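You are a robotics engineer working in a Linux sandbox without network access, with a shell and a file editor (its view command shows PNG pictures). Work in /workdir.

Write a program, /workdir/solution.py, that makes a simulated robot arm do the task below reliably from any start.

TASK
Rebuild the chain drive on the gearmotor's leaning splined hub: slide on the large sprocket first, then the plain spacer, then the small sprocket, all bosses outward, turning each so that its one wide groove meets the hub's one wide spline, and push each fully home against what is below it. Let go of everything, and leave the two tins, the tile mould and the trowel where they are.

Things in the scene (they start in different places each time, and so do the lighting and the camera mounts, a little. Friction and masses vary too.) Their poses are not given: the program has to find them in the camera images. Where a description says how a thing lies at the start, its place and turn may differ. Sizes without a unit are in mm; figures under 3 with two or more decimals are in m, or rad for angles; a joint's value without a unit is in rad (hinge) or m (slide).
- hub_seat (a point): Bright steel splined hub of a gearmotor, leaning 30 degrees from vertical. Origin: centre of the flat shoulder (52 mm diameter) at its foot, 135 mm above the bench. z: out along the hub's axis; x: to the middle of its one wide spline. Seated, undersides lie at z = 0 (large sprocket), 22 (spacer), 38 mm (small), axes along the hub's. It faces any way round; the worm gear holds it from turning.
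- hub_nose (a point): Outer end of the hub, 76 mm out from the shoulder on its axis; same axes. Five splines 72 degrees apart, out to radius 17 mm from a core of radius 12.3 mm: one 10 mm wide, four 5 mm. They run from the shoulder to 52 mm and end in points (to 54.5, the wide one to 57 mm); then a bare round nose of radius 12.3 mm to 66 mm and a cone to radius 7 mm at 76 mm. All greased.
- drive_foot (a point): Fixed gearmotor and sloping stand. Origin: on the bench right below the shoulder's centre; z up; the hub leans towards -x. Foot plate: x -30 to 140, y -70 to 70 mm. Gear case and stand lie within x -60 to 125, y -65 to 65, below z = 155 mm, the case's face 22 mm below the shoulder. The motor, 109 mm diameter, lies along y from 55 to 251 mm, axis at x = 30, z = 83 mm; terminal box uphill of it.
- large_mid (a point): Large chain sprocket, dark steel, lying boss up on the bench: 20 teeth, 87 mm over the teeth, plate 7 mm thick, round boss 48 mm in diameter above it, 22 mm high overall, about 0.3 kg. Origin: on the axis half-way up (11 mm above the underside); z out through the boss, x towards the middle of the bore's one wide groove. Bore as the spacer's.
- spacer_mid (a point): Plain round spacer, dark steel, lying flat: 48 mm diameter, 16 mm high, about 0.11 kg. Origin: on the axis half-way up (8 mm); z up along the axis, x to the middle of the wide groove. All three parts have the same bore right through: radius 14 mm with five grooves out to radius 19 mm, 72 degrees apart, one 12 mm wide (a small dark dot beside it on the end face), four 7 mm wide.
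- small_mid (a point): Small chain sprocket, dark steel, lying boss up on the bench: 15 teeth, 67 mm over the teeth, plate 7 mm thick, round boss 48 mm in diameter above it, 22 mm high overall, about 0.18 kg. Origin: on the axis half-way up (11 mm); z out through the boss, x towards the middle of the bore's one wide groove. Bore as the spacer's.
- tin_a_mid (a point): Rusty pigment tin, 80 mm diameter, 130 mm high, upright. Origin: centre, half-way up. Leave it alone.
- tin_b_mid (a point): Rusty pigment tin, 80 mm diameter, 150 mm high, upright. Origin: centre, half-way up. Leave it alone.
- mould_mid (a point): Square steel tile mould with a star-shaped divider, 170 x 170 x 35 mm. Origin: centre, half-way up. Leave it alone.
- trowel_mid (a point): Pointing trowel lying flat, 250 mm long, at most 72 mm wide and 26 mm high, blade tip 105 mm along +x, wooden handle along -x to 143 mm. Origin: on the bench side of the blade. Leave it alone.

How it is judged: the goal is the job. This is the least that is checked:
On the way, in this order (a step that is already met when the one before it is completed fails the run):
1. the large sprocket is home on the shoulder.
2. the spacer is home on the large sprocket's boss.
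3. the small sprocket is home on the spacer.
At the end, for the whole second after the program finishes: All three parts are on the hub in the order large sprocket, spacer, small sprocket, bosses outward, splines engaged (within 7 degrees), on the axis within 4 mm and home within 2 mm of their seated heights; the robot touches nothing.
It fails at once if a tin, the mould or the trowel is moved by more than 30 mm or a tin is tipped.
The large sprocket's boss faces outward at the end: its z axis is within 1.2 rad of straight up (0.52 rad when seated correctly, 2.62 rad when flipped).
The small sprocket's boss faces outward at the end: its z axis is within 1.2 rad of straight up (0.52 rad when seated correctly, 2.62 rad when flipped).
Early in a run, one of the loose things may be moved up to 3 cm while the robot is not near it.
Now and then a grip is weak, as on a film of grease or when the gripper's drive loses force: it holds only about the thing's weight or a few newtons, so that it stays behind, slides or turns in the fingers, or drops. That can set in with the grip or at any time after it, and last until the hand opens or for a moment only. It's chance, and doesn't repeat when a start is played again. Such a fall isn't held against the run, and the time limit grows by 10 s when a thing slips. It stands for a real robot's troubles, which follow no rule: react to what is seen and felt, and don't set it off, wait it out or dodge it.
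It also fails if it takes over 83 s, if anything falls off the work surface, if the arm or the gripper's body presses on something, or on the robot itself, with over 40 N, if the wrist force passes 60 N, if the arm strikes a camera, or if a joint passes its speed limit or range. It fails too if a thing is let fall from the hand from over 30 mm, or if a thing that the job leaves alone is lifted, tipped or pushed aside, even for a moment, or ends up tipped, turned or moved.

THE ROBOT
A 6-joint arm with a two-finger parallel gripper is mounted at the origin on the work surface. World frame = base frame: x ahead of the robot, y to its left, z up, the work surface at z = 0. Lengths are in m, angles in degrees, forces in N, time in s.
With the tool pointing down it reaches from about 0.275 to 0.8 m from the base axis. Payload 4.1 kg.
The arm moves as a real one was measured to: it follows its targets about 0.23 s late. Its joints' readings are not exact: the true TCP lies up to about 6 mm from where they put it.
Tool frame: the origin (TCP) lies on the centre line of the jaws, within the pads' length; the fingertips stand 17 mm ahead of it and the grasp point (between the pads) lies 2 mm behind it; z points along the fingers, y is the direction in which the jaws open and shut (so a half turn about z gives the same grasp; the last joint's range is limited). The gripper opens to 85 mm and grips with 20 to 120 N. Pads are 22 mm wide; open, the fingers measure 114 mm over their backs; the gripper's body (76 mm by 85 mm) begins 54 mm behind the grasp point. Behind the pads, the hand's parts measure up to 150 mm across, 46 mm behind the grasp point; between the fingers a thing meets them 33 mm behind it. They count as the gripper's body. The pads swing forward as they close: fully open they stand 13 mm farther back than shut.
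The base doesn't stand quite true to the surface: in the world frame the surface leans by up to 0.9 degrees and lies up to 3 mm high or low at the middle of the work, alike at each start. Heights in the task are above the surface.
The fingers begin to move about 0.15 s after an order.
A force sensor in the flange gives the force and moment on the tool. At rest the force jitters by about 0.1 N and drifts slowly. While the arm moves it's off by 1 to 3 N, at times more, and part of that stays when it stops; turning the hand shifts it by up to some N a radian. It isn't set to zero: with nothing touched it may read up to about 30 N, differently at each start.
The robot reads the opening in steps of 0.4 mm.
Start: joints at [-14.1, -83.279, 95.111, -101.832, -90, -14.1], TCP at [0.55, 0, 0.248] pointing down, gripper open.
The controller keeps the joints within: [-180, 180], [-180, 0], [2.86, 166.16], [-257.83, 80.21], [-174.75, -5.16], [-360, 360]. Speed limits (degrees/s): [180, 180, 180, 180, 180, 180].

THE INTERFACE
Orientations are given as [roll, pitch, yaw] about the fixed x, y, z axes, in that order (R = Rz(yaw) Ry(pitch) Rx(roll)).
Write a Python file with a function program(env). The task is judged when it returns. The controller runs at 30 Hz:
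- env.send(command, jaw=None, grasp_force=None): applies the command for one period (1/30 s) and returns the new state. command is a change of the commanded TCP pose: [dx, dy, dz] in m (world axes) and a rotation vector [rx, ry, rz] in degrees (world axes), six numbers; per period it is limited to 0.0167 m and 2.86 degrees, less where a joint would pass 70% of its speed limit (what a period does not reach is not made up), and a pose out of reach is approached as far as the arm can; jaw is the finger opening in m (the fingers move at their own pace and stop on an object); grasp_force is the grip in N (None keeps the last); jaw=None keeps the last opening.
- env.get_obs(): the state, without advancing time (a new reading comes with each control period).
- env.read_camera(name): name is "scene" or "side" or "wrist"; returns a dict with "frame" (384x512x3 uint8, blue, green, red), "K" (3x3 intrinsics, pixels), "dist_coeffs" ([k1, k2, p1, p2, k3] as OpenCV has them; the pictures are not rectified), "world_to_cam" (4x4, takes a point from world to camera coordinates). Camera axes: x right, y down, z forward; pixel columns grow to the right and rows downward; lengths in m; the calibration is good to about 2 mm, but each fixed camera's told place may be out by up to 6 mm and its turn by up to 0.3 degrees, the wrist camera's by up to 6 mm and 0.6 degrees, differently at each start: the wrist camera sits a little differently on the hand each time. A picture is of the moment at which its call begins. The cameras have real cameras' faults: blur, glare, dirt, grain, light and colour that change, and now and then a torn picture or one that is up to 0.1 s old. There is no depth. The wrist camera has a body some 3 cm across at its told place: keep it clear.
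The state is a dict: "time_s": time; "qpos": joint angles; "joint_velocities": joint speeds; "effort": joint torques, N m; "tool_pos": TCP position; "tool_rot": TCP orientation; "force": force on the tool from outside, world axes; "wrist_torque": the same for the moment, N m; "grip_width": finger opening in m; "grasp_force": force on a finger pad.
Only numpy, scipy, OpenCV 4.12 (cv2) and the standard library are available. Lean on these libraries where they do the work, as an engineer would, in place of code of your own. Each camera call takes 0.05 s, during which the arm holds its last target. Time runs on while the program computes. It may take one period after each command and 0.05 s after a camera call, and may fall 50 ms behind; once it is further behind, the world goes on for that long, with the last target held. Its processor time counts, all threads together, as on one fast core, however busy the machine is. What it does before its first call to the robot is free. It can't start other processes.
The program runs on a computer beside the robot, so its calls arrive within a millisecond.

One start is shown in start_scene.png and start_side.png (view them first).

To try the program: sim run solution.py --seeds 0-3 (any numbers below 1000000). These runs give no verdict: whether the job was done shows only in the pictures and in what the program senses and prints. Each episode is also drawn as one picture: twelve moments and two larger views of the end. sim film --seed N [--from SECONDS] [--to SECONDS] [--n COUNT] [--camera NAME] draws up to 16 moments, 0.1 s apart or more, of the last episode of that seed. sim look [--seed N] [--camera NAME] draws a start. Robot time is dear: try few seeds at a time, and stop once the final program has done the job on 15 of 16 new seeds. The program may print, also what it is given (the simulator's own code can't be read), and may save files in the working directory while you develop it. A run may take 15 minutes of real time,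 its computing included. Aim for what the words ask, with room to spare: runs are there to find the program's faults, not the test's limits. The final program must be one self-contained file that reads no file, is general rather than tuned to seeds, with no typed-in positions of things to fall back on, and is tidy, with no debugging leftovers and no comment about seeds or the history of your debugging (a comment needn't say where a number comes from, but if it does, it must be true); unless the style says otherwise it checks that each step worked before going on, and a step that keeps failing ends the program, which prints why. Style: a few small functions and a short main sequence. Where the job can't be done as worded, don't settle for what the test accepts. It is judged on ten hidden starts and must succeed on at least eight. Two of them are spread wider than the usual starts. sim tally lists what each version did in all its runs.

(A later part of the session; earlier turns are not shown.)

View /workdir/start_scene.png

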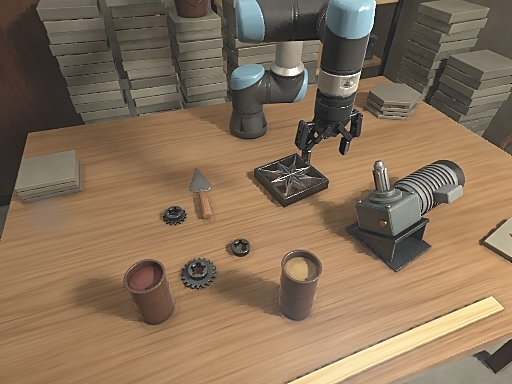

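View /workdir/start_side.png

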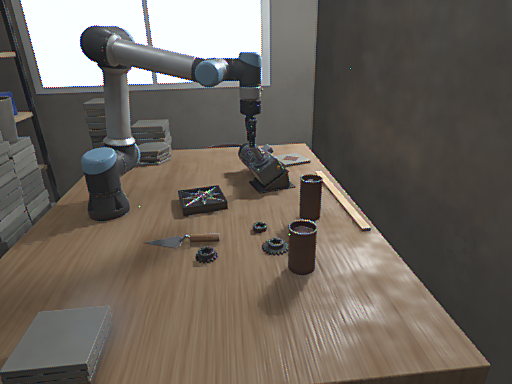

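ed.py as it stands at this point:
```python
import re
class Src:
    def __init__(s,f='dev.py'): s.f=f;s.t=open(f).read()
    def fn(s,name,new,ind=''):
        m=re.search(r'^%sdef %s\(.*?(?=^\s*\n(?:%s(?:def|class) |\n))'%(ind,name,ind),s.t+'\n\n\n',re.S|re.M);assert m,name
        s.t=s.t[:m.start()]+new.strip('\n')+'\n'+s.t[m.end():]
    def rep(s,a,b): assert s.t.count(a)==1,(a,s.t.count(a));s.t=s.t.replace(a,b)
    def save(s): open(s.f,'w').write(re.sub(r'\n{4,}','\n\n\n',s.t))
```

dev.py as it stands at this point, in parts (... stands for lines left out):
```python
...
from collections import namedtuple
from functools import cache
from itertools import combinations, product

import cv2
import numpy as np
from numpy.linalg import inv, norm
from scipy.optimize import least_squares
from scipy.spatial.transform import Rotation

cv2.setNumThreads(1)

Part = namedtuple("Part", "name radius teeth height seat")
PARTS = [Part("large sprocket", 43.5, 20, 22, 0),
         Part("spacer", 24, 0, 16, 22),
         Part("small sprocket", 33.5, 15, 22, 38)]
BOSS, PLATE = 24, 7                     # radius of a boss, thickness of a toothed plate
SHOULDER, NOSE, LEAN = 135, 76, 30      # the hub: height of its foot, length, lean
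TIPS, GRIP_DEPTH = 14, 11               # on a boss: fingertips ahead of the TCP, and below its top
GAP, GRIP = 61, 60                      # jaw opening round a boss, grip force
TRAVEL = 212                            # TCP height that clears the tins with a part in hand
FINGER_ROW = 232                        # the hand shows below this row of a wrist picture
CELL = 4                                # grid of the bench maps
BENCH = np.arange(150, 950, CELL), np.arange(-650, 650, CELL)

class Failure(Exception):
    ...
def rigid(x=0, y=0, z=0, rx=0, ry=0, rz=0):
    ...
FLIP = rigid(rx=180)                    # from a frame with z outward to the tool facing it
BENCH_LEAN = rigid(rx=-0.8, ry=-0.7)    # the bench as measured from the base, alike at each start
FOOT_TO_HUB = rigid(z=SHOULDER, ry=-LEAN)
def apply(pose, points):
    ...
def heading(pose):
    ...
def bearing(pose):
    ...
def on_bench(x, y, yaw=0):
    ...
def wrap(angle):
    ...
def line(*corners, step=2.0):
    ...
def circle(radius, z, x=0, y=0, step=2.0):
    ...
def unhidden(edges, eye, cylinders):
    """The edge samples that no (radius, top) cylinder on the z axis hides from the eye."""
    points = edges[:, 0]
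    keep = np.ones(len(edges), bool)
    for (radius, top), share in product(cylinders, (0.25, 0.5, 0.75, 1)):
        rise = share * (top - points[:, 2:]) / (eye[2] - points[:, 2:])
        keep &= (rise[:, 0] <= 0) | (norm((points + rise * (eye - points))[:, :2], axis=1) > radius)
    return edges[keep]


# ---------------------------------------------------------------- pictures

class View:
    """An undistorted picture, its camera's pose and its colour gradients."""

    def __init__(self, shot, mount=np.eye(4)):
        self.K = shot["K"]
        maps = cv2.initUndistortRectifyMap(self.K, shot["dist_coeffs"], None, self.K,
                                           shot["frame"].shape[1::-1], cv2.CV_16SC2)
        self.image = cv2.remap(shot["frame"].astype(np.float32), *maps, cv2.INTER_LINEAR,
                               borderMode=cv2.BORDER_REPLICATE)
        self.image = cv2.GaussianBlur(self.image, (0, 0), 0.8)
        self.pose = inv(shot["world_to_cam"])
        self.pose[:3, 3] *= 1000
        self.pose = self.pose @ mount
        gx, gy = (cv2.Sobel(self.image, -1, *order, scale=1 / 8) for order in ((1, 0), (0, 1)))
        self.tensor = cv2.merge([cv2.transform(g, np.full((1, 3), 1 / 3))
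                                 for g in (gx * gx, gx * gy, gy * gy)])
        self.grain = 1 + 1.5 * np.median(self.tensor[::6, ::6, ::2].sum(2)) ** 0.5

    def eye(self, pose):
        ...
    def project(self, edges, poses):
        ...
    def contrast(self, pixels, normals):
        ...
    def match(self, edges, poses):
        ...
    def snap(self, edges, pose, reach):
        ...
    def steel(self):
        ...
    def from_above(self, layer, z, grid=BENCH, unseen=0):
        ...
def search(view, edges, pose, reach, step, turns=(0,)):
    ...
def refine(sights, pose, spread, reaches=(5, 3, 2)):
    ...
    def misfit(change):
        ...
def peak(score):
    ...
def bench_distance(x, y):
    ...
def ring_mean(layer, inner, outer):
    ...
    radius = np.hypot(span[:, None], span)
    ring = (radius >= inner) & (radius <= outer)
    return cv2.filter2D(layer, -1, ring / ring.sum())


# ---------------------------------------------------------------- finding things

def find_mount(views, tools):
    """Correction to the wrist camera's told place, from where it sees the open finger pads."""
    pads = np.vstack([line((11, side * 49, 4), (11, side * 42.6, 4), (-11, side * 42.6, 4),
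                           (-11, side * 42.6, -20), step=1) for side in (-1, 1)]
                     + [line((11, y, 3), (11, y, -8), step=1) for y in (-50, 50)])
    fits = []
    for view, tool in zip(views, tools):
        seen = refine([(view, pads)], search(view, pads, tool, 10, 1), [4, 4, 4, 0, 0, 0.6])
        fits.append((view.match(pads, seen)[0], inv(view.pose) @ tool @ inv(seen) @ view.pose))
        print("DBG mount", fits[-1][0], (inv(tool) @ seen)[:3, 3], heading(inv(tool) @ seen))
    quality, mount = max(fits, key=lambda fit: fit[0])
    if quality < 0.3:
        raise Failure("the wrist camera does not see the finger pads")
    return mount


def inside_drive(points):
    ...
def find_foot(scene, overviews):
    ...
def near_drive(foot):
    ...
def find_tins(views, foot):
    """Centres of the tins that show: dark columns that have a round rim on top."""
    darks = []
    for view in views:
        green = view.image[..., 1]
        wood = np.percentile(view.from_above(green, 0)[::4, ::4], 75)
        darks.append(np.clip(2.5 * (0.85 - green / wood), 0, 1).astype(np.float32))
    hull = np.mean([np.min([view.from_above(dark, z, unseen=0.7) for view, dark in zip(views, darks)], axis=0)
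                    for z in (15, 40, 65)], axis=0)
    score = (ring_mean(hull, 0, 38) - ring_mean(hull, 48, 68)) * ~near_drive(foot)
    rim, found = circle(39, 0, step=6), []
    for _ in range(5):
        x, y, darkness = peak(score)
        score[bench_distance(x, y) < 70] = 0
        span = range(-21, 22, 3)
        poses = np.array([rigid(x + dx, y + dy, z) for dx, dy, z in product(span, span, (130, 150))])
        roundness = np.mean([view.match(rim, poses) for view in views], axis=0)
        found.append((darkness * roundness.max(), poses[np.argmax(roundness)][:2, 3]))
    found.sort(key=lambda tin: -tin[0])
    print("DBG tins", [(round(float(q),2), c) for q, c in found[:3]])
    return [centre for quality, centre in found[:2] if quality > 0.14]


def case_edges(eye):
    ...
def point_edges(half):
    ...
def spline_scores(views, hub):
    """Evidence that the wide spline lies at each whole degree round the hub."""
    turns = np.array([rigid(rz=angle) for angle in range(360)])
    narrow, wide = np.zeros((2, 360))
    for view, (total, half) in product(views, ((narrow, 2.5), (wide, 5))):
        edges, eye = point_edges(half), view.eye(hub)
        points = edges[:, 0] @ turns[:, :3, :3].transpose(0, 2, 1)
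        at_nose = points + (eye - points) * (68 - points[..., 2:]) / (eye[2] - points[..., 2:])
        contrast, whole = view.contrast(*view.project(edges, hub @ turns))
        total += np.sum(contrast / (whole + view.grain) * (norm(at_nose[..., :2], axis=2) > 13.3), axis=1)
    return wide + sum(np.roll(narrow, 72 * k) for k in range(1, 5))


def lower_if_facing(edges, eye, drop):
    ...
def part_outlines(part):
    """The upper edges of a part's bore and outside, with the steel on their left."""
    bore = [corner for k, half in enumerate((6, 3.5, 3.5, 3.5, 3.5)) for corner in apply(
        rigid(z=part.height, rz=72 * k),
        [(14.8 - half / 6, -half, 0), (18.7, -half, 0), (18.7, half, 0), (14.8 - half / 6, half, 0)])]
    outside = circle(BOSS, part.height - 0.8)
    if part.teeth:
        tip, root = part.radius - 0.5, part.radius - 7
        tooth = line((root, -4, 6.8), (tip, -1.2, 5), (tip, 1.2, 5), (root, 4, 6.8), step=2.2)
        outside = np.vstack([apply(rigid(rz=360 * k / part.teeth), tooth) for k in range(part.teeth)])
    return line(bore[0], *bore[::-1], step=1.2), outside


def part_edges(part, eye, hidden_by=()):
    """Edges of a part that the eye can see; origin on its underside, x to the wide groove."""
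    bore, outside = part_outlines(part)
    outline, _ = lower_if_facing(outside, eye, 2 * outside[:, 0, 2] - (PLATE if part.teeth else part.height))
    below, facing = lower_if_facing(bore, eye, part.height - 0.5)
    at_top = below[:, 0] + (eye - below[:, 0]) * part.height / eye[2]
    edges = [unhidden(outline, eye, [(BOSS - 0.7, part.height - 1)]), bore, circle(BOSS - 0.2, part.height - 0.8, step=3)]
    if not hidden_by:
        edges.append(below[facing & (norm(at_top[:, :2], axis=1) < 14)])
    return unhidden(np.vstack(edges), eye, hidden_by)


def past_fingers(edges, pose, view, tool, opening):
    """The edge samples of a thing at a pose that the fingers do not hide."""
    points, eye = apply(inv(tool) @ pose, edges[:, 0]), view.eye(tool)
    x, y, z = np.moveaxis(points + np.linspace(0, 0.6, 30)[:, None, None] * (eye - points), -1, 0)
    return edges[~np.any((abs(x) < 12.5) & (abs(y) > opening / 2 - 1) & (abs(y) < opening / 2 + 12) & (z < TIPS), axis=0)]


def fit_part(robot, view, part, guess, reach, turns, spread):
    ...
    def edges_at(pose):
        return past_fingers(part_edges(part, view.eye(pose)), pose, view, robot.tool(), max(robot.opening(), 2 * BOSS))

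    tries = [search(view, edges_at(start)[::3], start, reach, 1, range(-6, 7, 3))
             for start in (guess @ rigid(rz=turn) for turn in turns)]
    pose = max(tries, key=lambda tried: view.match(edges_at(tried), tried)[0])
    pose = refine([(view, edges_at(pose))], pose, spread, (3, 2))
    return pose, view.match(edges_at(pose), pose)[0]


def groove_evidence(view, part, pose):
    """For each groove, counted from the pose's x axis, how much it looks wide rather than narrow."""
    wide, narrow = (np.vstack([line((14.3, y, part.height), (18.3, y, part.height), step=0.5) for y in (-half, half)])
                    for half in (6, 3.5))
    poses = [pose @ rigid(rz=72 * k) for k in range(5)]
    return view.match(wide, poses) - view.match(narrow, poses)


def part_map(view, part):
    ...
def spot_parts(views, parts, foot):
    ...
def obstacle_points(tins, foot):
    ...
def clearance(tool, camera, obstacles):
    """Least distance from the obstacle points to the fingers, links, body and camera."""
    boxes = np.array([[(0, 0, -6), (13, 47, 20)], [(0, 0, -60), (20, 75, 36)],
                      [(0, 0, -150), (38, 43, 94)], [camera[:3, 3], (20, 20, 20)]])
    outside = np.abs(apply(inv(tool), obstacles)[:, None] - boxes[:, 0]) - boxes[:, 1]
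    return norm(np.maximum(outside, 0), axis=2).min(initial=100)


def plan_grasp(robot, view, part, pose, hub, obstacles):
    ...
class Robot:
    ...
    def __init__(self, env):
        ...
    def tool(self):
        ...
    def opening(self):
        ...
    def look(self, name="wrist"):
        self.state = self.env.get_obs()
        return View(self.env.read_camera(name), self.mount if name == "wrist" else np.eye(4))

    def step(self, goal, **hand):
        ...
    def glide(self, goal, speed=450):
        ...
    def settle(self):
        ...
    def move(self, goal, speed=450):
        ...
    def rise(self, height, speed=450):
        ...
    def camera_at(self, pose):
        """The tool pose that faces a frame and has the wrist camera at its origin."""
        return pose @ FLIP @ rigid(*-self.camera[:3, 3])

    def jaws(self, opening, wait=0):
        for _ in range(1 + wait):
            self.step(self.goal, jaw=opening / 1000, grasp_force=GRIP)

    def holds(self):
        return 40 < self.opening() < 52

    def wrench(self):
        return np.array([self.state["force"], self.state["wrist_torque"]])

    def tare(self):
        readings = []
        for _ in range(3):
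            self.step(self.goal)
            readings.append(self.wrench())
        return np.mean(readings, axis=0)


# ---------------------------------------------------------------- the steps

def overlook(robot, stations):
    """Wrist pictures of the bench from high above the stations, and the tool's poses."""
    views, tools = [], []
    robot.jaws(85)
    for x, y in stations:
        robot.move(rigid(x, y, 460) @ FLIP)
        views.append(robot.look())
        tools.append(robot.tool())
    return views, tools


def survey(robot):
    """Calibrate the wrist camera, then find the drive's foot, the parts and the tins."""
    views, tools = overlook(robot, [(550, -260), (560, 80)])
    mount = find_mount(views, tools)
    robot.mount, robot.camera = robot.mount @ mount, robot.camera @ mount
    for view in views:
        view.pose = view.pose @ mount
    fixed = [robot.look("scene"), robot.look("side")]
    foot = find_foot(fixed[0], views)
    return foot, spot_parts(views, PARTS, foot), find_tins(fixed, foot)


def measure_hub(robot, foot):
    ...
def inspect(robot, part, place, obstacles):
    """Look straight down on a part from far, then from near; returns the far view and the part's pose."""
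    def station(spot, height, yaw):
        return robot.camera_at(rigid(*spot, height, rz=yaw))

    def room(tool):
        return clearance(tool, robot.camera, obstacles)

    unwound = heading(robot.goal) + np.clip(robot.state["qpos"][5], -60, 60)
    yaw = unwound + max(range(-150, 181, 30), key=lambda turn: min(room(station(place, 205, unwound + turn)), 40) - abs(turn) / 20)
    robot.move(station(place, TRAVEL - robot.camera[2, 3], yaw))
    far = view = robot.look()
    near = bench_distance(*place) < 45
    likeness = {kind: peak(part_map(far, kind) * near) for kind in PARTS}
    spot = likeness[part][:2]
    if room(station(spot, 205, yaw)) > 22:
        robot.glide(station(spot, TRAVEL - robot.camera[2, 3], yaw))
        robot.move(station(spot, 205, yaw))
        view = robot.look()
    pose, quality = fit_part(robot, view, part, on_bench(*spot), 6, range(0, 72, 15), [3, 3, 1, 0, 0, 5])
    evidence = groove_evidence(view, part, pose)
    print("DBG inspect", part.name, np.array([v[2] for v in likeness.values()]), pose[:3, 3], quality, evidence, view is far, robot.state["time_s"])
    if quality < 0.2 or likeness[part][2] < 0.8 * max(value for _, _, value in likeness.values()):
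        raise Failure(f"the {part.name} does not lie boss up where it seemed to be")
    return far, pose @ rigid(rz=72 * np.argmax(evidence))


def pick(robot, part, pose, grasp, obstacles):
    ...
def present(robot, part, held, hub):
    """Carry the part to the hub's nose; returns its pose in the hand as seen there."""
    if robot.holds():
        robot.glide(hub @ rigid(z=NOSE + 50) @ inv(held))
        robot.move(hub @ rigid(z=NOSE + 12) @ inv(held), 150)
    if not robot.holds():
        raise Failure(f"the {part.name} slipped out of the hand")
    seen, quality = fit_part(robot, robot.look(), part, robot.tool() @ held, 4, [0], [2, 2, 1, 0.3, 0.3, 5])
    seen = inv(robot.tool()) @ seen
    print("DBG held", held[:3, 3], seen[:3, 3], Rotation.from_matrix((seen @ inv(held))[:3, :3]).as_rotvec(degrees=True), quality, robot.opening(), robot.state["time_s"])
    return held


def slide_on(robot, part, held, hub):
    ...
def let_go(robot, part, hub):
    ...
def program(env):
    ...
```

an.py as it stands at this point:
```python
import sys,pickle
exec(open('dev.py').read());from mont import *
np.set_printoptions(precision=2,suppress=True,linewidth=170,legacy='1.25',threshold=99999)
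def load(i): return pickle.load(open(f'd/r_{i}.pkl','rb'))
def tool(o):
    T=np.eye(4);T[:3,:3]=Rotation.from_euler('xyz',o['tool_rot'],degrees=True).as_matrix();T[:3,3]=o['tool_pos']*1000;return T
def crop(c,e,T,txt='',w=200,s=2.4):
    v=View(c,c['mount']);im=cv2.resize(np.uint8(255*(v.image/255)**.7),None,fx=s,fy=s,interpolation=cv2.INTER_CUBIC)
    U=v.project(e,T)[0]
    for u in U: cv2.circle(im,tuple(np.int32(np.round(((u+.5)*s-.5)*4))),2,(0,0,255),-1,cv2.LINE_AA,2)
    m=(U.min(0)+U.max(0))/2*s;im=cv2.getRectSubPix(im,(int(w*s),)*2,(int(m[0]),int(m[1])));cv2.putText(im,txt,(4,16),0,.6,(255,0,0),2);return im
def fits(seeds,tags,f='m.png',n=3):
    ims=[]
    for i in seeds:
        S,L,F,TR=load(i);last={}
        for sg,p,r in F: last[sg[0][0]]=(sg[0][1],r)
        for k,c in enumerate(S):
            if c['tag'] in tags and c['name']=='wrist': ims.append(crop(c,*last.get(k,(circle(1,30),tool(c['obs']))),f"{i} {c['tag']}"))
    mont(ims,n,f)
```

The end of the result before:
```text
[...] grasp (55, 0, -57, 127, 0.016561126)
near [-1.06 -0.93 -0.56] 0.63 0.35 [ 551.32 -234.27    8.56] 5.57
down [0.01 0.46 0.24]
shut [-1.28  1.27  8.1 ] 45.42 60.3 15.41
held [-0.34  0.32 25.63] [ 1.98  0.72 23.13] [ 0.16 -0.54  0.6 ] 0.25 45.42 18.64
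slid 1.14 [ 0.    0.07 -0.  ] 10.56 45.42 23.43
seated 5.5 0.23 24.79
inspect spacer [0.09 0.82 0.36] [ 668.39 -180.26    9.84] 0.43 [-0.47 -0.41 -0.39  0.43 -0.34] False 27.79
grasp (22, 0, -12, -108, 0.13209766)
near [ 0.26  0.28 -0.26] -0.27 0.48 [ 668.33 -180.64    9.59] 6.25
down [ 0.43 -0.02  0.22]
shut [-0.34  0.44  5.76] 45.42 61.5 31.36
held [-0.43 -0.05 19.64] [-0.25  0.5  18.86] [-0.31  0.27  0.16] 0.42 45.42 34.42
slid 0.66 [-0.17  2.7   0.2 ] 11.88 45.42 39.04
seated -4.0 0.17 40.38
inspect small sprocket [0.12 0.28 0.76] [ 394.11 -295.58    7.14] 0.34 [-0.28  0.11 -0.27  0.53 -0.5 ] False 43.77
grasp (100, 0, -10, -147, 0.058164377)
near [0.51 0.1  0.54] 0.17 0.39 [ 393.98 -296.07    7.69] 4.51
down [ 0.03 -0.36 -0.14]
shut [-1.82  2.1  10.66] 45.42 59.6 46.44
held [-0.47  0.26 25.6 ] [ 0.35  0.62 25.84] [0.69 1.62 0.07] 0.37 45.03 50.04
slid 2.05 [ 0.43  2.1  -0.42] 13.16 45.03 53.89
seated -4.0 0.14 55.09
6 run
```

```bash
cd /workdir; python3 -c "
from an import *
fits([4,5,7],['inspect','pick','present'],n=4)
im=cv2.imread('m.png')[:,480:];cv2.imwrite('m.png',cv2.resize(np.hstack([im[:1440],im[1440:]]),None,fx=.7,fy=.7,interpolation=cv2.INTER_AREA))
S,L,F,T=load(7)
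for o in L:
  if 15.4<o['time_s']<16.6: print(o['time_s'],o['tool_pos']*1000,o['force'],round(o['grip_width']*1000,1),round(o['grasp_force'],1))
"
```

View /workdir/m.png

```text
15.4333 [ 285.44 -325.59   32.49] [ 1.13 -5.22  0.79] 60.8 0.0
15.4667 [ 285.44 -325.59   32.39] [ 1.15 -5.26  0.72] 60.8 0.0
15.5 [ 285.45 -325.59   32.31] [ 1.18 -5.24  0.9 ] 60.8 0.0
15.5333 [ 285.46 -325.62   32.28] [ 0.97 -5.27  0.82] 60.8 0.0
15.5667 [ 285.46 -325.61   32.23] [ 1.04 -5.27  1.23] 60.8 0.0
15.6 [ 285.47 -325.58   32.19] [ 0.97 -5.27  0.96] 60.8 0.0
15.6333 [ 285.47 -325.6    32.18] [ 1.05 -5.46  0.96] 60.8 0.0
15.6667 [ 285.48 -325.62   32.18] [ 1.12 -5.48  0.87] 59.6 0.0
15.7 [ 285.47 -325.6    32.15] [ 1.17 -5.64  0.79] 55.3 0.0
15.7333 [ 285.47 -325.61   32.15] [ 1.08 -5.69  0.77] 50.2 0.0
15.7667 [ 285.51 -325.7    32.24] [-2.49  1.3  33.09] 45.8 48.3
15.8 [ 285.7  -326.07   32.65] [-0.11 -2.48 13.18] 45.0 59.3
15.8333 [ 285.68 -326.05   32.65] [ 0.42 -3.26 12.89] 45.0 59.3
15.8667 [ 285.69 -326.05   32.65] [ 0.05 -3.2  12.97] 45.0 59.3
15.9 [ 285.69 -326.05   32.66] [ 0.37 -3.32 12.86] 45.0 59.3
15.9333 [ 285.68 -326.05   32.66] [ 0.34 -3.28 12.98] 45.0 59.3
15.9667 [ 285.68 -326.05   32.64] [ 0.18 -3.23 12.9 ] 45.0 59.4
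16.0 [ 285.68 -326.06   32.66] [ 0.38 -3.17 12.98] 45.0 59.4
16.0333 [ 285.69 -326.04   32.65] [ 0.32 -3.04 12.98] 45.0 59.4
16.0667 [ 285.68 -326.01   32.73] [ 1.28 -5.17  7.82] 45.0 60.0
16.1 [ 285.52 -325.72   33.3 ] [ 0.73 -4.56 -4.13] 45.0 61.6
16.1333 [ 285.33 -325.32   35.14] [ 1.26 -4.41 -5.04] 45.0 61.6
16.1667 [ 285.28 -325.25   38.67] [-0.09 -4.24 -3.37] 45.0 61.6
16.2 [ 285.33 -325.36   43.68] [ 1.62 -5.41 -5.21] 45.0 61.6
16.2333 [ 285.45 -325.62   49.97] [ 1.29 -5.79 -5.19] 45.0 61.6
16.2667 [ 285.57 -325.92   57.31] [ 1.49 -4.09 -5.05] 45.0 61.6
16.3 [ 285.74 -326.24   65.47] [ 1.48 -5.47 -3.19] 45.0 61.6
16.3333 [ 285.86 -326.57   74.3 ] [ 0.6  -6.06 -4.24] 45.0 61.7
16.3667 [ 286.01 -326.88   83.67] [ 0.44 -5.54 -4.44] 45.0 61.7
16.4 [ 286.12 -327.14   93.41] [ 1.19 -5.98 -2.85] 45.0 61.7
16.4333 [ 286.23 -327.4   103.48] [ 1.52 -5.58 -2.5 ] 45.0 61.7
16.4667 [ 286.33 -327.59  113.82] [ 1.41 -6.41 -1.09] 45.0 61.7
16.5 [ 286.39 -327.74  124.3 ] [ 2.16 -4.95 -1.85] 45.0 61.7
16.5333 [ 286.45 -327.9   134.99] [ 2.41 -4.65 -2.25] 45.0 61.7
16.5667 [ 286.52 -328.    145.76] [ 1.87 -4.65 -1.94] 45.0 61.7
```

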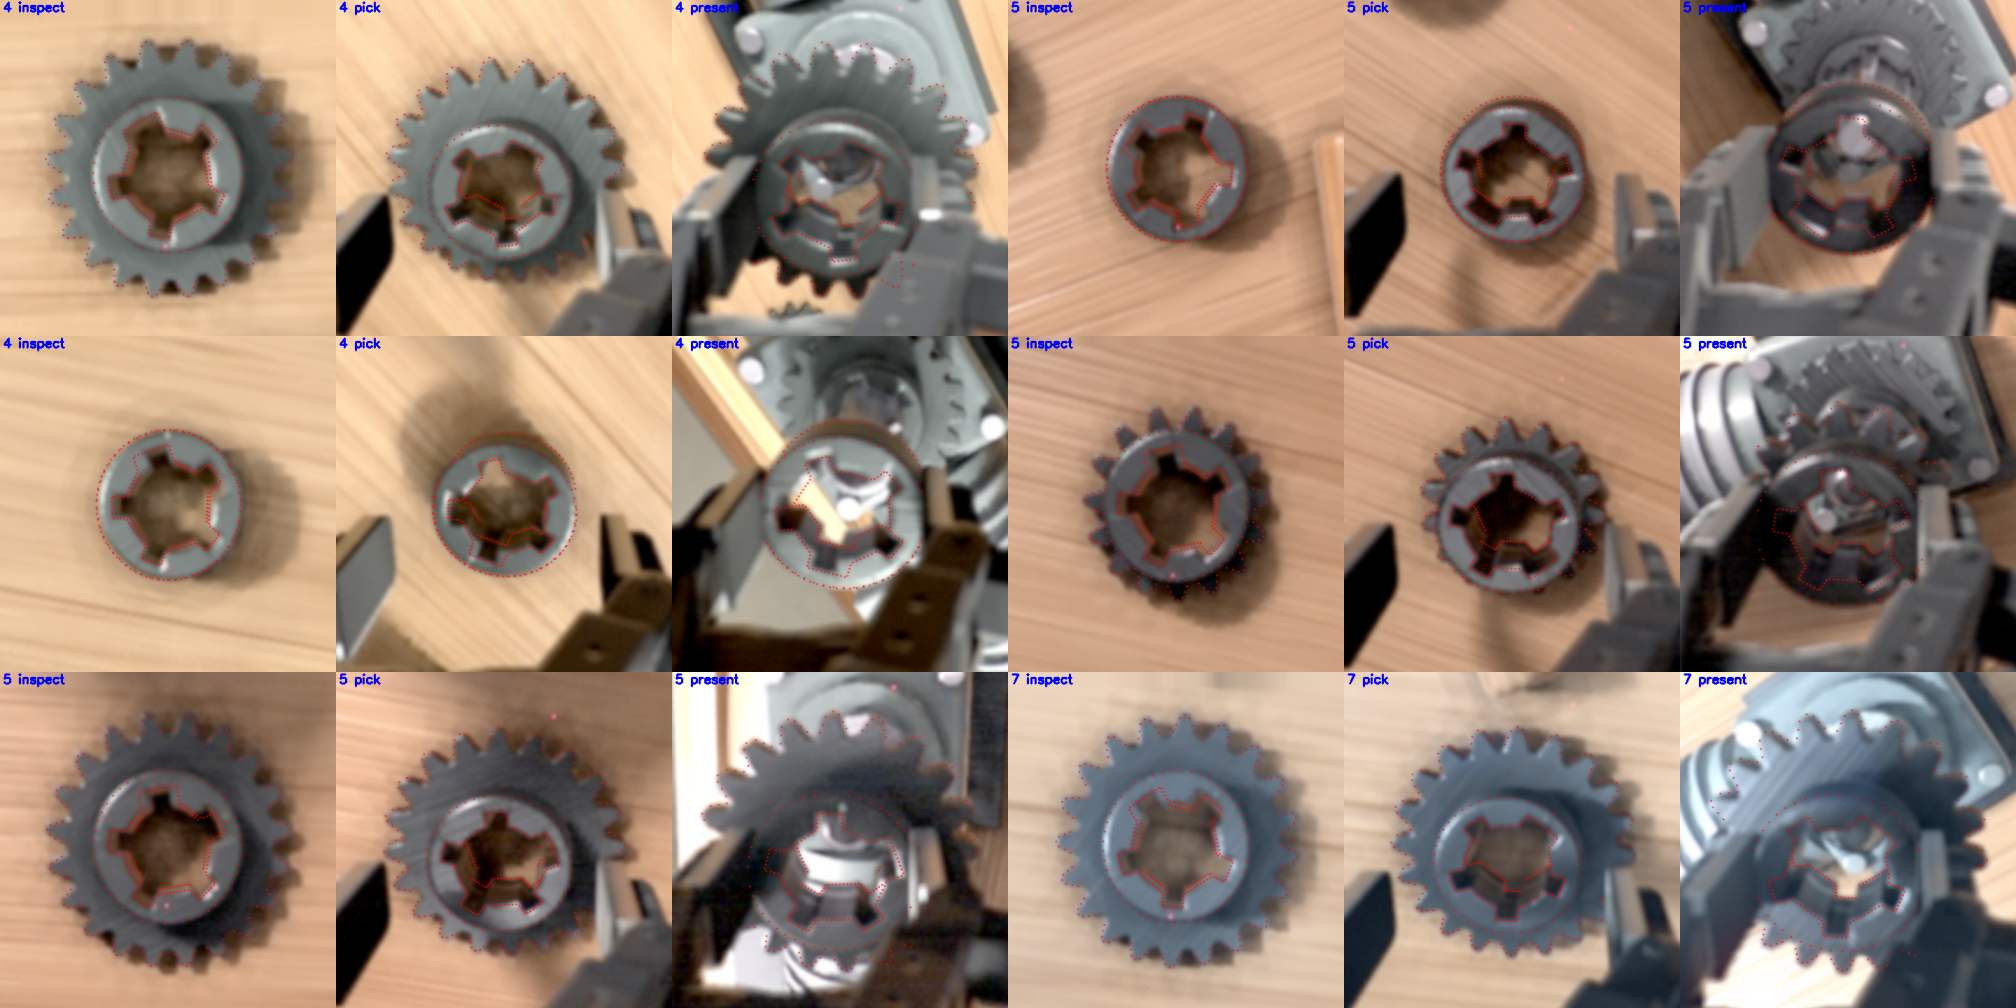

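```bash
cd /workdir; cp dev.py dev_old.py; python3 - <<'E'
from ed import *
s=Src()
s.rep('tip, root = part.radius - 0.5, part.radius - 7','tip, root = part.radius, part.radius - 6.6')
s.fn('part_edges','''
def part_edges(part, pose, view):
    """Edges of a part that show past its own boss and the fingers; origin on its underside."""
    eye = view.eye(pose)
    bore, outside = part_outlines(part)
    outside, _ = lower_if_facing(outside, eye, 2 * outside[:, 0, 2] - (PLATE if part.teeth else part.height))
    below, facing = lower_if_facing(bore, eye, part.height - 0.5)
    at_top = below[:, 0] + (eye - below[:, 0]) * part.height / eye[2]
    edges = np.vstack([bore, below[facing & (norm(at_top[:, :2], axis=1) < 14)],
                       circle(BOSS, part.height - 0.8, step=3),
                       unhidden(outside, eye, [(BOSS - 0.7, part.height - 1)])])
    points = apply(inv(view.tool) @ pose, edges[:, 0])
    rays = points + np.linspace(0, 0.6, 30)[:, None, None] * (view.eye(view.tool) - points)
    x, y, z = np.moveaxis(rays, -1, 0)
    pad = max(view.opening / 2, BOSS)
    return edges[~np.any((abs(x) < 12.5) & (abs(y) > pad - 1) & (abs(y) < pad + 12) & (z < TIPS), axis=0)]
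''')
s.fn('past_fingers','')
s.fn('fit_part','''
def fit_part(view, part, guesses, reach, spread):
    """The pose of a part near the best of the guesses, and how well it shows there."""
    tries = [search(view, part_edges(part, guess, view)[::3], guess, reach, 1, (-4, 0, 4)) for guess in guesses]
    pose = max(tries, key=lambda tried: view.match(part_edges(part, tried, view), tried)[0])
    edges = part_edges(part, pose, view)
    pose = refine([(view, edges)], pose, spread, (3, 2))
    return pose, view.match(edges, pose)[0]
''')
s.fn('groove_evidence','''
def fit_lying_part(view, part, spot):
    """Pose of a part on the bench with x to its wide groove, and how well it shows."""
    def wideness(fit):
        wide, narrow = (np.vstack([line((14.3, y, part.height), (18.3, y, part.height), step=0.5)
                                   for y in (-half, half)]) for half in (6, 3.5))
        return 8 * fit[1] + view.match(wide, fit[0])[0] - view.match(narrow, fit[0])[0]

    spread = [3, 3, 0.5, 0, 0, 5]
    pose, _ = fit_part(view, part, [on_bench(*spot, yaw) for yaw in range(0, 72, 12)], 7, spread)
    fits = [fit_part(view, part, [pose @ rigid(rz=72 * k)], 1, spread) for k in range(5)]
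    print("DBG groove", np.sort([wideness(fit) for fit in fits]))
    return max(fits, key=wideness)
''')
s.rep('''    def __init__(self, shot, mount=np.eye(4)):
        self.K = shot["K"]''','''    def __init__(self, shot, mount, tool, opening):
        self.K, self.tool, self.opening = shot["K"], tool, opening''')
s.rep('''if name == "wrist" else np.eye(4))''','''if name == "wrist" else np.eye(4),
                    self.tool(), self.opening())''')
s.rep('its camera\'s pose and its colour gradients','its colour gradients, and where its camera and the hand were')
s.rep('def find_mount(views, tools)','def find_mount(views)')
s.rep('''    for view, tool in zip(views, tools):
''','''    for view in views:
        tool = view.tool
''')
s.rep('return wide + sum(np.roll(narrow, 72 * k) for k in range(1, 5))','return gaussian_filter1d(wide + sum(np.roll(narrow, 72 * k) for k in range(1, 5)), 2, mode="wrap")')
s.rep('from scipy.opt','from scipy.ndimage import gaussian_filter1d\nfrom scipy.opt')
s.rep('''and camera."""
''','''and camera; 0 if out of reach."""
    if not 270 < norm(apply(tool, (0, 0, -250))[:2]) < 800:
        return 0
''')
s.fn('holds','''
    def holds(self):
        return 40 < self.opening() < 52

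    def grip(self):
        """Close gently on a boss; tells whether it is firmly held."""
        for opening in np.arange(52, 43, -0.75):
            self.jaws(opening)
        self.jaws(35, wait=9)
        return self.holds() and self.state["grasp_force"] > GRIP / 2
''','    ')
s.t=s.t[:s.t.index('def overlook')]+'''def overlook(robot):
    """Wrist pictures of the right and left halves of the work area, from high above."""
    robot.jaws(85)
    views = []
    for y in (-260, 80):
        robot.move(rigid(550, y, 460) @ FLIP)
        views.append(robot.look())
    return views


def survey(robot):
    """Calibrate the wrist camera; find the drive's foot, the hub's splines and the parts."""
    views = overlook(robot)
    mount = find_mount(views)
    robot.mount, robot.camera = robot.mount @ mount, robot.camera @ mount
    for view in views:
        view.pose = view.pose @ mount
    fixed = [robot.look("scene"), robot.look("side")]
    foot = find_foot(fixed[0], views)
    return SimpleNamespace(foot=foot, places=spot_parts(views, PARTS, foot), tins=find_tins(fixed, foot),
                           hubs=measure_hub(robot, foot @ FOOT_TO_HUB))


def measure_hub(robot, hub):
    """Poses of the hub's seat with x to each of its splines, the likeliest wide one first."""
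    robot.move(robot.camera_at(hub @ rigid(z=240)))
    views = [robot.look()]
    edges = case_edges(views[0].eye(hub))
    hub = search(views[0], edges[::3], hub, 22, 2, range(-8, 9, 4))
    hub = refine([(views[0], edges)], hub, [5, 5, 5, 1, 0.1, 4])
    if views[0].match(edges, hub)[0] < 0.2:
        raise Failure("the gear case is not where it seemed to be")
    hub = rigid(*hub[:3, 3]) @ BENCH_LEAN @ rigid(rz=heading(hub @ rigid(rz=90)) - 90) @ rigid(ry=-LEAN)
    sides = [180, 90, 0, 270]
    for _ in range(2):
        for side in sides:
            robot.move(robot.camera_at(hub @ rigid(*apply(rigid(rz=side), (22, 0, 175)))))
            views.append(robot.look())
        hub = refine([(view, case_edges(view.eye(hub))) for view in views], hub, [3, 3, 3, 0.3, 0.3, 1])
        scores = spline_scores(views, hub)
        angles = sorted((np.argmax(scores) + 72 * np.arange(5)) % 360, key=lambda angle: -scores[angle])
        print("DBG hub", hub[:3, 3], heading(hub), angles, scores[angles], np.roll(scores, -angles[0])[15:-15].max(), robot.state["time_s"])
        if np.roll(scores, -angles[0])[15:-15].max() < 0.82 * scores.max():
            break
        sides = angles[:2]
    robot.glide(robot.camera_at(hub @ rigid(z=290)))
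    return [hub @ rigid(rz=angle) for angle in angles]


def inspect(robot, part, place, obstacles):
    """Look straight down on a part from far, then from near; returns the far view and the part's pose."""
    def station(spot, height, turn):
        return robot.camera_at(rigid(*spot, height, rz=unwound + turn))

    def room(spot, turn):
        return min(clearance(station(spot, low, turn), robot.camera, obstacles), 40)

    high, low = TRAVEL - robot.camera[2, 3], 205
    unwound = heading(robot.goal) + np.clip(robot.state["qpos"][5], -60, 60)
    turn = max(range(-150, 181, 30), key=lambda angle: room(place, angle) - abs(angle) / 20)
    robot.move(station(place, high, turn))
    far = robot.look()
    likeness = {kind: peak(part_map(far, kind) * (bench_distance(*place) < 45)) for kind in PARTS}
    *spot, value = likeness[part]
    if value < 0.7 * max(0.3, *(other[2] for other in likeness.values())):
        raise Failure(f"the {part.name} is not where it seemed to be")
    if room(spot, turn) > 22:
        robot.glide(station(spot, high, turn))
        robot.move(station(spot, low, turn))
    view = robot.look()
    pose, quality = fit_lying_part(view, part, spot)
    print("DBG inspect", part.name, np.array([v[2] for v in likeness.values()]), pose[:3, 3], quality, room(spot, turn), robot.state["time_s"])
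    upright, flipped = view.match(part_outlines(part)[1], [pose, pose @ rigid(z=part.height - PLATE)])
    if quality < 0.18 or part.teeth and flipped > upright:
        raise Failure(f"the {part.name} does not lie flat with its boss up")
    return far, pose


def pick(robot, part, pose, grasp, obstacles):
    """Grasp a part by its boss and lift it; returns its pose in the tool's frame."""
    robot.jaws(GAP)
    above = rigid(z=28) @ pose @ grasp
    level = TRAVEL if norm(obstacles[:, :2] - pose[:2, 3], axis=1).min() < 165 else 90
    robot.rise(level)
    robot.glide(rigid(z=level - above[2, 3]) @ above)
    robot.jaws(GAP, wait=5)
    robot.move(above, 300)
    seen, quality = max((fit_part(robot.look(), part, [pose], 6, [3, 3, 2, 0, 0, 5]) for _ in range(2)),
                        key=lambda fit: fit[1])
    print("DBG near", (inv(pose) @ seen)[:3, 3], heading(inv(pose) @ seen), quality, seen[2, 3] - on_bench(*seen[:2, 3])[2, 3])
    if quality < 0.15 or abs(seen[2, 3] - pose[2, 3]) > 6:
        raise Failure(f"the {part.name} is not under the hand")
    robot.move(seen @ grasp, 120)
    if not robot.grip():
        raise Failure(f"the jaws did not close firmly on the {part.name}")
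    held = inv(robot.tool()) @ seen
    robot.rise(TRAVEL + 20, 350)
    if not robot.holds():
        raise Failure(f"the {part.name} stayed behind")
    return held


def fetch(robot, part, bench):
    """Find a part on the bench and pick it up; returns its pose in the tool's frame."""
    if part not in bench.places:
        bench.places = spot_parts(overlook(robot), PARTS[PARTS.index(part):], bench.foot)
    if part not in bench.places:
        raise Failure(f"the {part.name} is not to be seen on the open bench")
    tins = find_tins([robot.look("scene"), robot.look("side")], bench.foot)
    bench.tins = tins if len(tins) == 2 else bench.tins + tins
    obstacles = obstacle_points(bench.tins, bench.foot)
    view, pose = inspect(robot, part, bench.places.pop(part), obstacles)
    grasp = plan_grasp(robot, view, part, pose, bench.hubs[0], obstacles)
    return pick(robot, part, pose, grasp, obstacles)


def present(robot, part, held, hub):
    """Bring the part before the hub's nose; returns its pose in the hand, allowing for any slip."""
    robot.glide(hub @ rigid(z=NOSE + 50) @ inv(held))
    robot.move(hub @ rigid(z=NOSE + 16) @ inv(held), 150)
    if not robot.holds():
        raise Failure(f"the {part.name} slipped out of the hand")
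    view = robot.look()
    slips = [view.tool @ rigid(z=TIPS - GRIP_DEPTH / 2 + slide, ry=tilt) @ rigid(z=GRIP_DEPTH / 2 - TIPS) @ held
             for slide, tilt in product((0, 4, 8), range(-24, 25, 8))]
    slips += [view.tool @ held @ rigid(rz=turn) for turn in (-24, -12, 12, 24, 36)]
    kept, quality = fit_part(view, part, [view.tool @ held], 1, [0.5, 0.3, 0.2, 0.1, 0.1, 2])
    slipped, rival = fit_part(view, part, slips, 4, [2, 0.5, 2, 0.5, 0.5, 5])
    print("DBG held", (inv(view.tool) @ kept - held)[:3, 3], heading(inv(view.tool @ held) @ kept), quality, (inv(view.tool) @ slipped - held)[:3, 3], rival, robot.opening(), robot.state["time_s"])
    return inv(view.tool) @ (slipped if rival > quality + 0.06 else kept)


def slide_on(robot, part, held, hub, z):
    """Slide the part down the hub from height z, yielding sideways and in turn; tells whether it is home."""
    robot.move(hub @ rigid(z=z) @ inv(held))
    zero, give, pressed, heights = robot.tare(), np.zeros(3), 0, []
    while pressed < 8 and (len(heights) < 30 or heights[-30] - heights[-1] > 0.5):
        pose = robot.tool() @ held
        height = (inv(hub) @ pose)[2, 3]
        if not robot.holds() or height < part.seat - 3.5:
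            raise Failure(f"the {part.name} slipped in the hand on the hub")
        force, torque = robot.wrench() - zero
        torque += np.cross(apply(robot.tool(), SENSOR) - pose[:3, 3], force) / 1000
        fx, fy, push = force @ hub[:3, :3]
        load = np.array([fx, fy, 100 * torque @ hub[:3, 2]])
        give += np.clip(0.015 * (load - np.clip(load, -2, 2)), -0.15, 0.15)
        TRACE.append((robot.state["time_s"], part.seat, z, height, *load, push, *give, robot.opening()))  # DBG
        if push > 6:        # contact is stiff: give up the command's lead and ease towards 14 N
            z = max(z, height - 0.3) + 0.002 * (push - 14)
            pressed += height < part.seat + 6
        else:               # slowest where the seat, the spline points or the nose may be met
            z -= (6 if z < part.seat + 6 else 35 if z < 50 else 25 if 59 < z < 74 else 14) / 30
        heights.append(height)
        robot.step(hub @ rigid(*give[:2], z, rz=give[2]) @ inv(held))
    print("DBG slid", height - part.seat, give, push, pressed, robot.opening(), robot.state["time_s"])
    return pressed >= 8


def thread(robot, part, held, hubs):
    """Put the held part on the hub; where the splines block it, lift it off them and try the next."""
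    for index, hub in enumerate(hubs):
        if slide_on(robot, part, held, hub, NOSE + 4):
            if part is PARTS[0]:
                hubs.insert(0, hubs.pop(index))
            return
        if (inv(hub) @ robot.tool() @ held)[2, 3] < POINTS - 5:
            raise Failure(f"the {part.name} stopped short of its seat")
        if hub is not hubs[-1]:
            robot.move(hub @ rigid(z=NOSE + 4) @ inv(held), 80)
    raise Failure(f"the {part.name} does not pass the splines at any turn")


def let_go(robot, hub):
    """Stop, open the hand and withdraw: along the hub if it is there, then up. Tells whether it was there."""
    robot.glide(robot.tool())
    robot.jaws(GAP + 4, wait=12)
    x, y, z = (inv(hub) @ robot.goal)[:3, 3]
    at_hub = np.hypot(x, y) < 25 and z < NOSE + 70
    if at_hub:
        robot.glide(rigid(*(NOSE + 70 - z) * hub[:3, 2]) @ robot.goal, 200)
    robot.rise(TRAVEL)
    return at_hub


def retake(robot, part, hubs):
    """Feel for a loose part on the spline points, then on its seat, and push it home; tells if it was there."""
    hub = hubs[0]
    grasp = rigid(z=part.height - GRIP_DEPTH + TIPS, rz=heading(inv(hub) @ robot.goal)) @ FLIP
    robot.move(hub @ rigid(z=NOSE + 16) @ grasp)
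    robot.move(hub @ rigid(z=POINTS + 2) @ grasp, 80)
    if robot.grip():
        thread(robot, part, present(robot, part, inv(grasp) @ rigid(z=-2), hub), hubs)
        return True
    if robot.holds():
        raise Failure(f"the jaws did not close firmly on the {part.name}")
    robot.jaws(GAP, wait=10)
    robot.move(hub @ rigid(z=part.seat + 1) @ grasp, 80)
    if robot.grip() and slide_on(robot, part, inv(grasp), hub, part.seat + 3):
        return True
    let_go(robot, hub)
    return False


def install(robot, part, bench):
    """Put one part home on the hub and let go of it, starting again after a mishap."""
    at_hub = False
    for _ in range(4):
        try:
            if not (at_hub and retake(robot, part, bench.hubs)):
                held = fetch(robot, part, bench)
                thread(robot, part, present(robot, part, held, bench.hubs[0]), bench.hubs)
            let_go(robot, bench.hubs[0])
            print(f"The {part.name} is home.")
            return
        except Failure as mishap:
            print(f"Mishap: {mishap}.")
            if robot.holds() and robot.tool()[2, 3] > 50 and (inv(bench.hubs[0]) @ robot.tool())[2, 3] > NOSE + 20:
                raise
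            at_hub = let_go(robot, bench.hubs[0])
    raise Failure(f"the {part.name} could not be fitted in four attempts")


def program(env):
    robot = Robot(env)
    try:
        try:
            bench = survey(robot)
        except Failure as mishap:
            print(f"Mishap: {mishap}.")
            robot.rise(350)
            bench = survey(robot)
        for part in PARTS:
            install(robot, part, bench)
    except Failure as reason:
        print(f"Stopped: {reason}.")
    robot.settle()
'''
s.rep('CELL = 4   ','SENSOR = (0, 0, -180)                   # about where the force sensor is, in the tool\'s frame\nCELL = 4   ')
s.rep('TIPS, GRIP_DEPTH =','POINTS = 54                             # height at which the spline points stop an ill-turned part\nTIPS, GRIP_DEPTH =')
# never open the hand with a part held in mid-air
s.rep('''            if robot.holds() and robot.tool()[2, 3] > 50 and (inv(bench.hubs[0]) @ robot.tool())[2, 3] > NOSE + 20:
                raise
''','')
s.fn('let_go','''
def let_go(robot, hub):
    """Stop, open the hand and withdraw, along the hub or straight up; tells whether it was at the hub."""
    robot.glide(robot.tool())
    x, y, z = (inv(hub) @ robot.goal)[:3, 3]
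    at_hub = np.hypot(x, y) < 25 and z < NOSE + 60
    if robot.holds() and not (z < NOSE + 20 if at_hub else robot.goal[2, 3] < 50):
        raise Failure("the part in the hand would fall if it were let go here")
    robot.jaws(GAP + 4, wait=12)
    if at_hub:
        robot.glide(rigid(*(NOSE + 75 - z) * hub[:3, 2]) @ robot.goal, 180)
    robot.rise(TRAVEL)
    return at_hub
''')
s.rep('''    robot.move(hub @ rigid(z=NOSE + 16) @ inv(held), 150)
''','''    if robot.holds():
        robot.move(hub @ rigid(z=NOSE + 16) @ inv(held), 150)
''')
s.save()
t=open('an.py').read().replace("v=View(c,c['mount'])","v=mk(c)")+"\ndef mk(c): return View(c,c['mount'] if c['name']=='wrist' else np.eye(4),tool(c['obs']),c['obs']['grip_width']*1000)\n";open('an.py','w').write(t)
E
cat > t4.py <<'E'
from an import *
import time
for i in range(1,10):
    S,L,F,TR=load(i);last={sg[0][0]:r for sg,p,r in F};n=0
    for k,c in enumerate(S):
        if k not in last: continue
        if c['tag']=='inspect':
            t=time.process_time();v=mk(c);p,q=fit_lying_part(v,PARTS[n],last[k][:2,3]+[3,-2]);print('     ',i,n,round(heading(inv(last[k])@p)),round(q,2),v.match(part_outlines(PARTS[n])[1],[p,p@rigid(z=15)]),round(time.process_time()-t,2),end=' ')
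        if c['tag']=='pick':
            r,q=fit_part(mk(c),PARTS[n],[p],6,[3,3,2,0,0,5]);T=np.array(TR);T=T[T[:,1]==PARTS[n].seat]
            print('near',round(heading(inv(p)@r),1),round(q,2),round(r[2,3]-on_bench(*r[:2,3])[2,3],1),'seat',round(T[-1,3]-PARTS[n].seat+r[2,3]-last[k][2,3],1) if len(T) else 0);n+=1
E
python3 t4.py | paste - -
```

```text
DBG groove [2.34 2.34 2.59 2.59 3.81]	      1 0 -72 0.41 [0.22 0.05] 0.07 near -0.3 0.37 0.5 seat 2.8
DBG groove [2.93 2.98 3.18 3.35 4.5 ]	      1 1 71 0.47 [0.54 0.44] 0.06 near -0.2 0.4 1.5 seat 1.6
DBG groove [2.25 2.3  2.45 2.53 3.21]	      1 2 144 0.37 [0.13 0.04] 0.06 near 0.4 0.35 1.7 seat -0.1
DBG groove [2.21 2.51 2.56 2.66 3.3 ]	      2 0 -72 0.38 [0.29 0.07] 0.07 near -0.0 0.37 1.7 seat 53.9
DBG groove [2.22 3.1  3.14 3.32 3.46]	      2 1 -142 0.4 [0.5  0.52] 0.06 near -1.2 0.47 4.6 seat 54.2
DBG groove [1.89 1.97 1.98 2.   2.79]	      2 2 144 0.31 [0.21 0.08] 0.06 near -0.1 0.35 1.4 seat 0
DBG groove [2.45 2.74 2.82 2.97 3.94]	      3 0 72 0.43 [0.3  0.06] 0.06 near 0.7 0.44 0.6 seat 3.5
DBG groove [2.44 2.81 2.84 2.92 4.14]	      3 1 146 0.43 [0.52 0.47] 0.06 near 1.0 0.52 -1.2 seat -1.0
DBG groove [2.23 2.23 2.42 2.48 3.39]	      3 2 -144 0.37 [0.15 0.04] 0.06 near 0.6 0.39 2.4 seat 0.3
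DBG groove [2.64 2.66 2.66 2.7  4.76]	      4 0 0 0.48 [ 0.4  -0.03] 0.06 near -0.1 0.38 3.1 seat 2.5
DBG groove [3.21 3.23 3.57 4.16 4.84]	      4 1 -74 0.56 [0.66 0.31] 0.06 near 0.1 0.5 1.1 seat 30.9
DBG groove [2.06 2.33 2.4  2.62 3.64]	      5 0 -72 0.38 [0.32 0.  ] 0.06 near -0.0 0.42 2.6 seat 1.9
DBG groove [2.78 3.02 3.07 3.51 4.1 ]	      5 1 144 0.47 [0.63 0.29] 0.06 near 0.8 0.55 -0.5 seat -0.3
DBG groove [2.31 2.33 2.41 2.42 3.23]	      5 2 -144 0.39 [0.36 0.09] 0.06 near -0.1 0.41 2.3 seat 2.4
DBG groove [1.63 1.92 2.05 2.17 2.96]	      6 0 144 0.33 [ 0.33 -0.02] 0.06 near -0.4 0.3 1.2 seat 1.0
DBG groove [2.3  2.36 2.39 2.5  3.27]	      6 1 -144 0.36 [0.5  0.11] 0.06 near 0.2 0.33 2.3 seat 2.0
DBG groove [1.79 1.8  1.93 2.06 3.22]	      6 2 72 0.33 [0.33 0.1 ] 0.06 near 0.5 0.32 2.2 seat 1.8
DBG groove [2.51 2.55 2.73 2.99 4.1 ]	      7 0 -72 0.44 [ 0.39 -0.  ] 0.06 near 0.0 0.4 2.1 seat 2.6
DBG groove [2.27 2.52 2.7  2.93 4.24]	      8 0 144 0.44 [0.4  0.02] 0.06 near 0.4 0.4 1.7 seat 0.3
DBG groove [3.16 3.3  3.37 3.53 4.52]	      8 1 -144 0.52 [0.66 0.32] 0.06 near 0.1 0.52 1.3 seat 3.0
DBG groove [2.29 2.32 2.44 2.63 3.7 ]	      8 2 -72 0.41 [0.36 0.11] 0.06 near -0.3 0.45 1.7 seat 0.8
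DBG groove [2.13 2.21 2.22 2.7  3.71]	      9 0 -72 0.38 [0.36 0.  ] 0.07 near 0.6 0.35 1.9 seat 0.0
DBG groove [2.99 3.06 3.08 3.15 4.32]	      9 1 -144 0.48 [0.64 0.27] 0.05 near 0.2 0.48 2.9 seat 0.2
DBG groove [2.1  2.37 2.38 2.91 3.36]	      9 2 -144 0.36 [0.43 0.11] 0.06 near 0.1 0.39 2.3 seat 1.2
```

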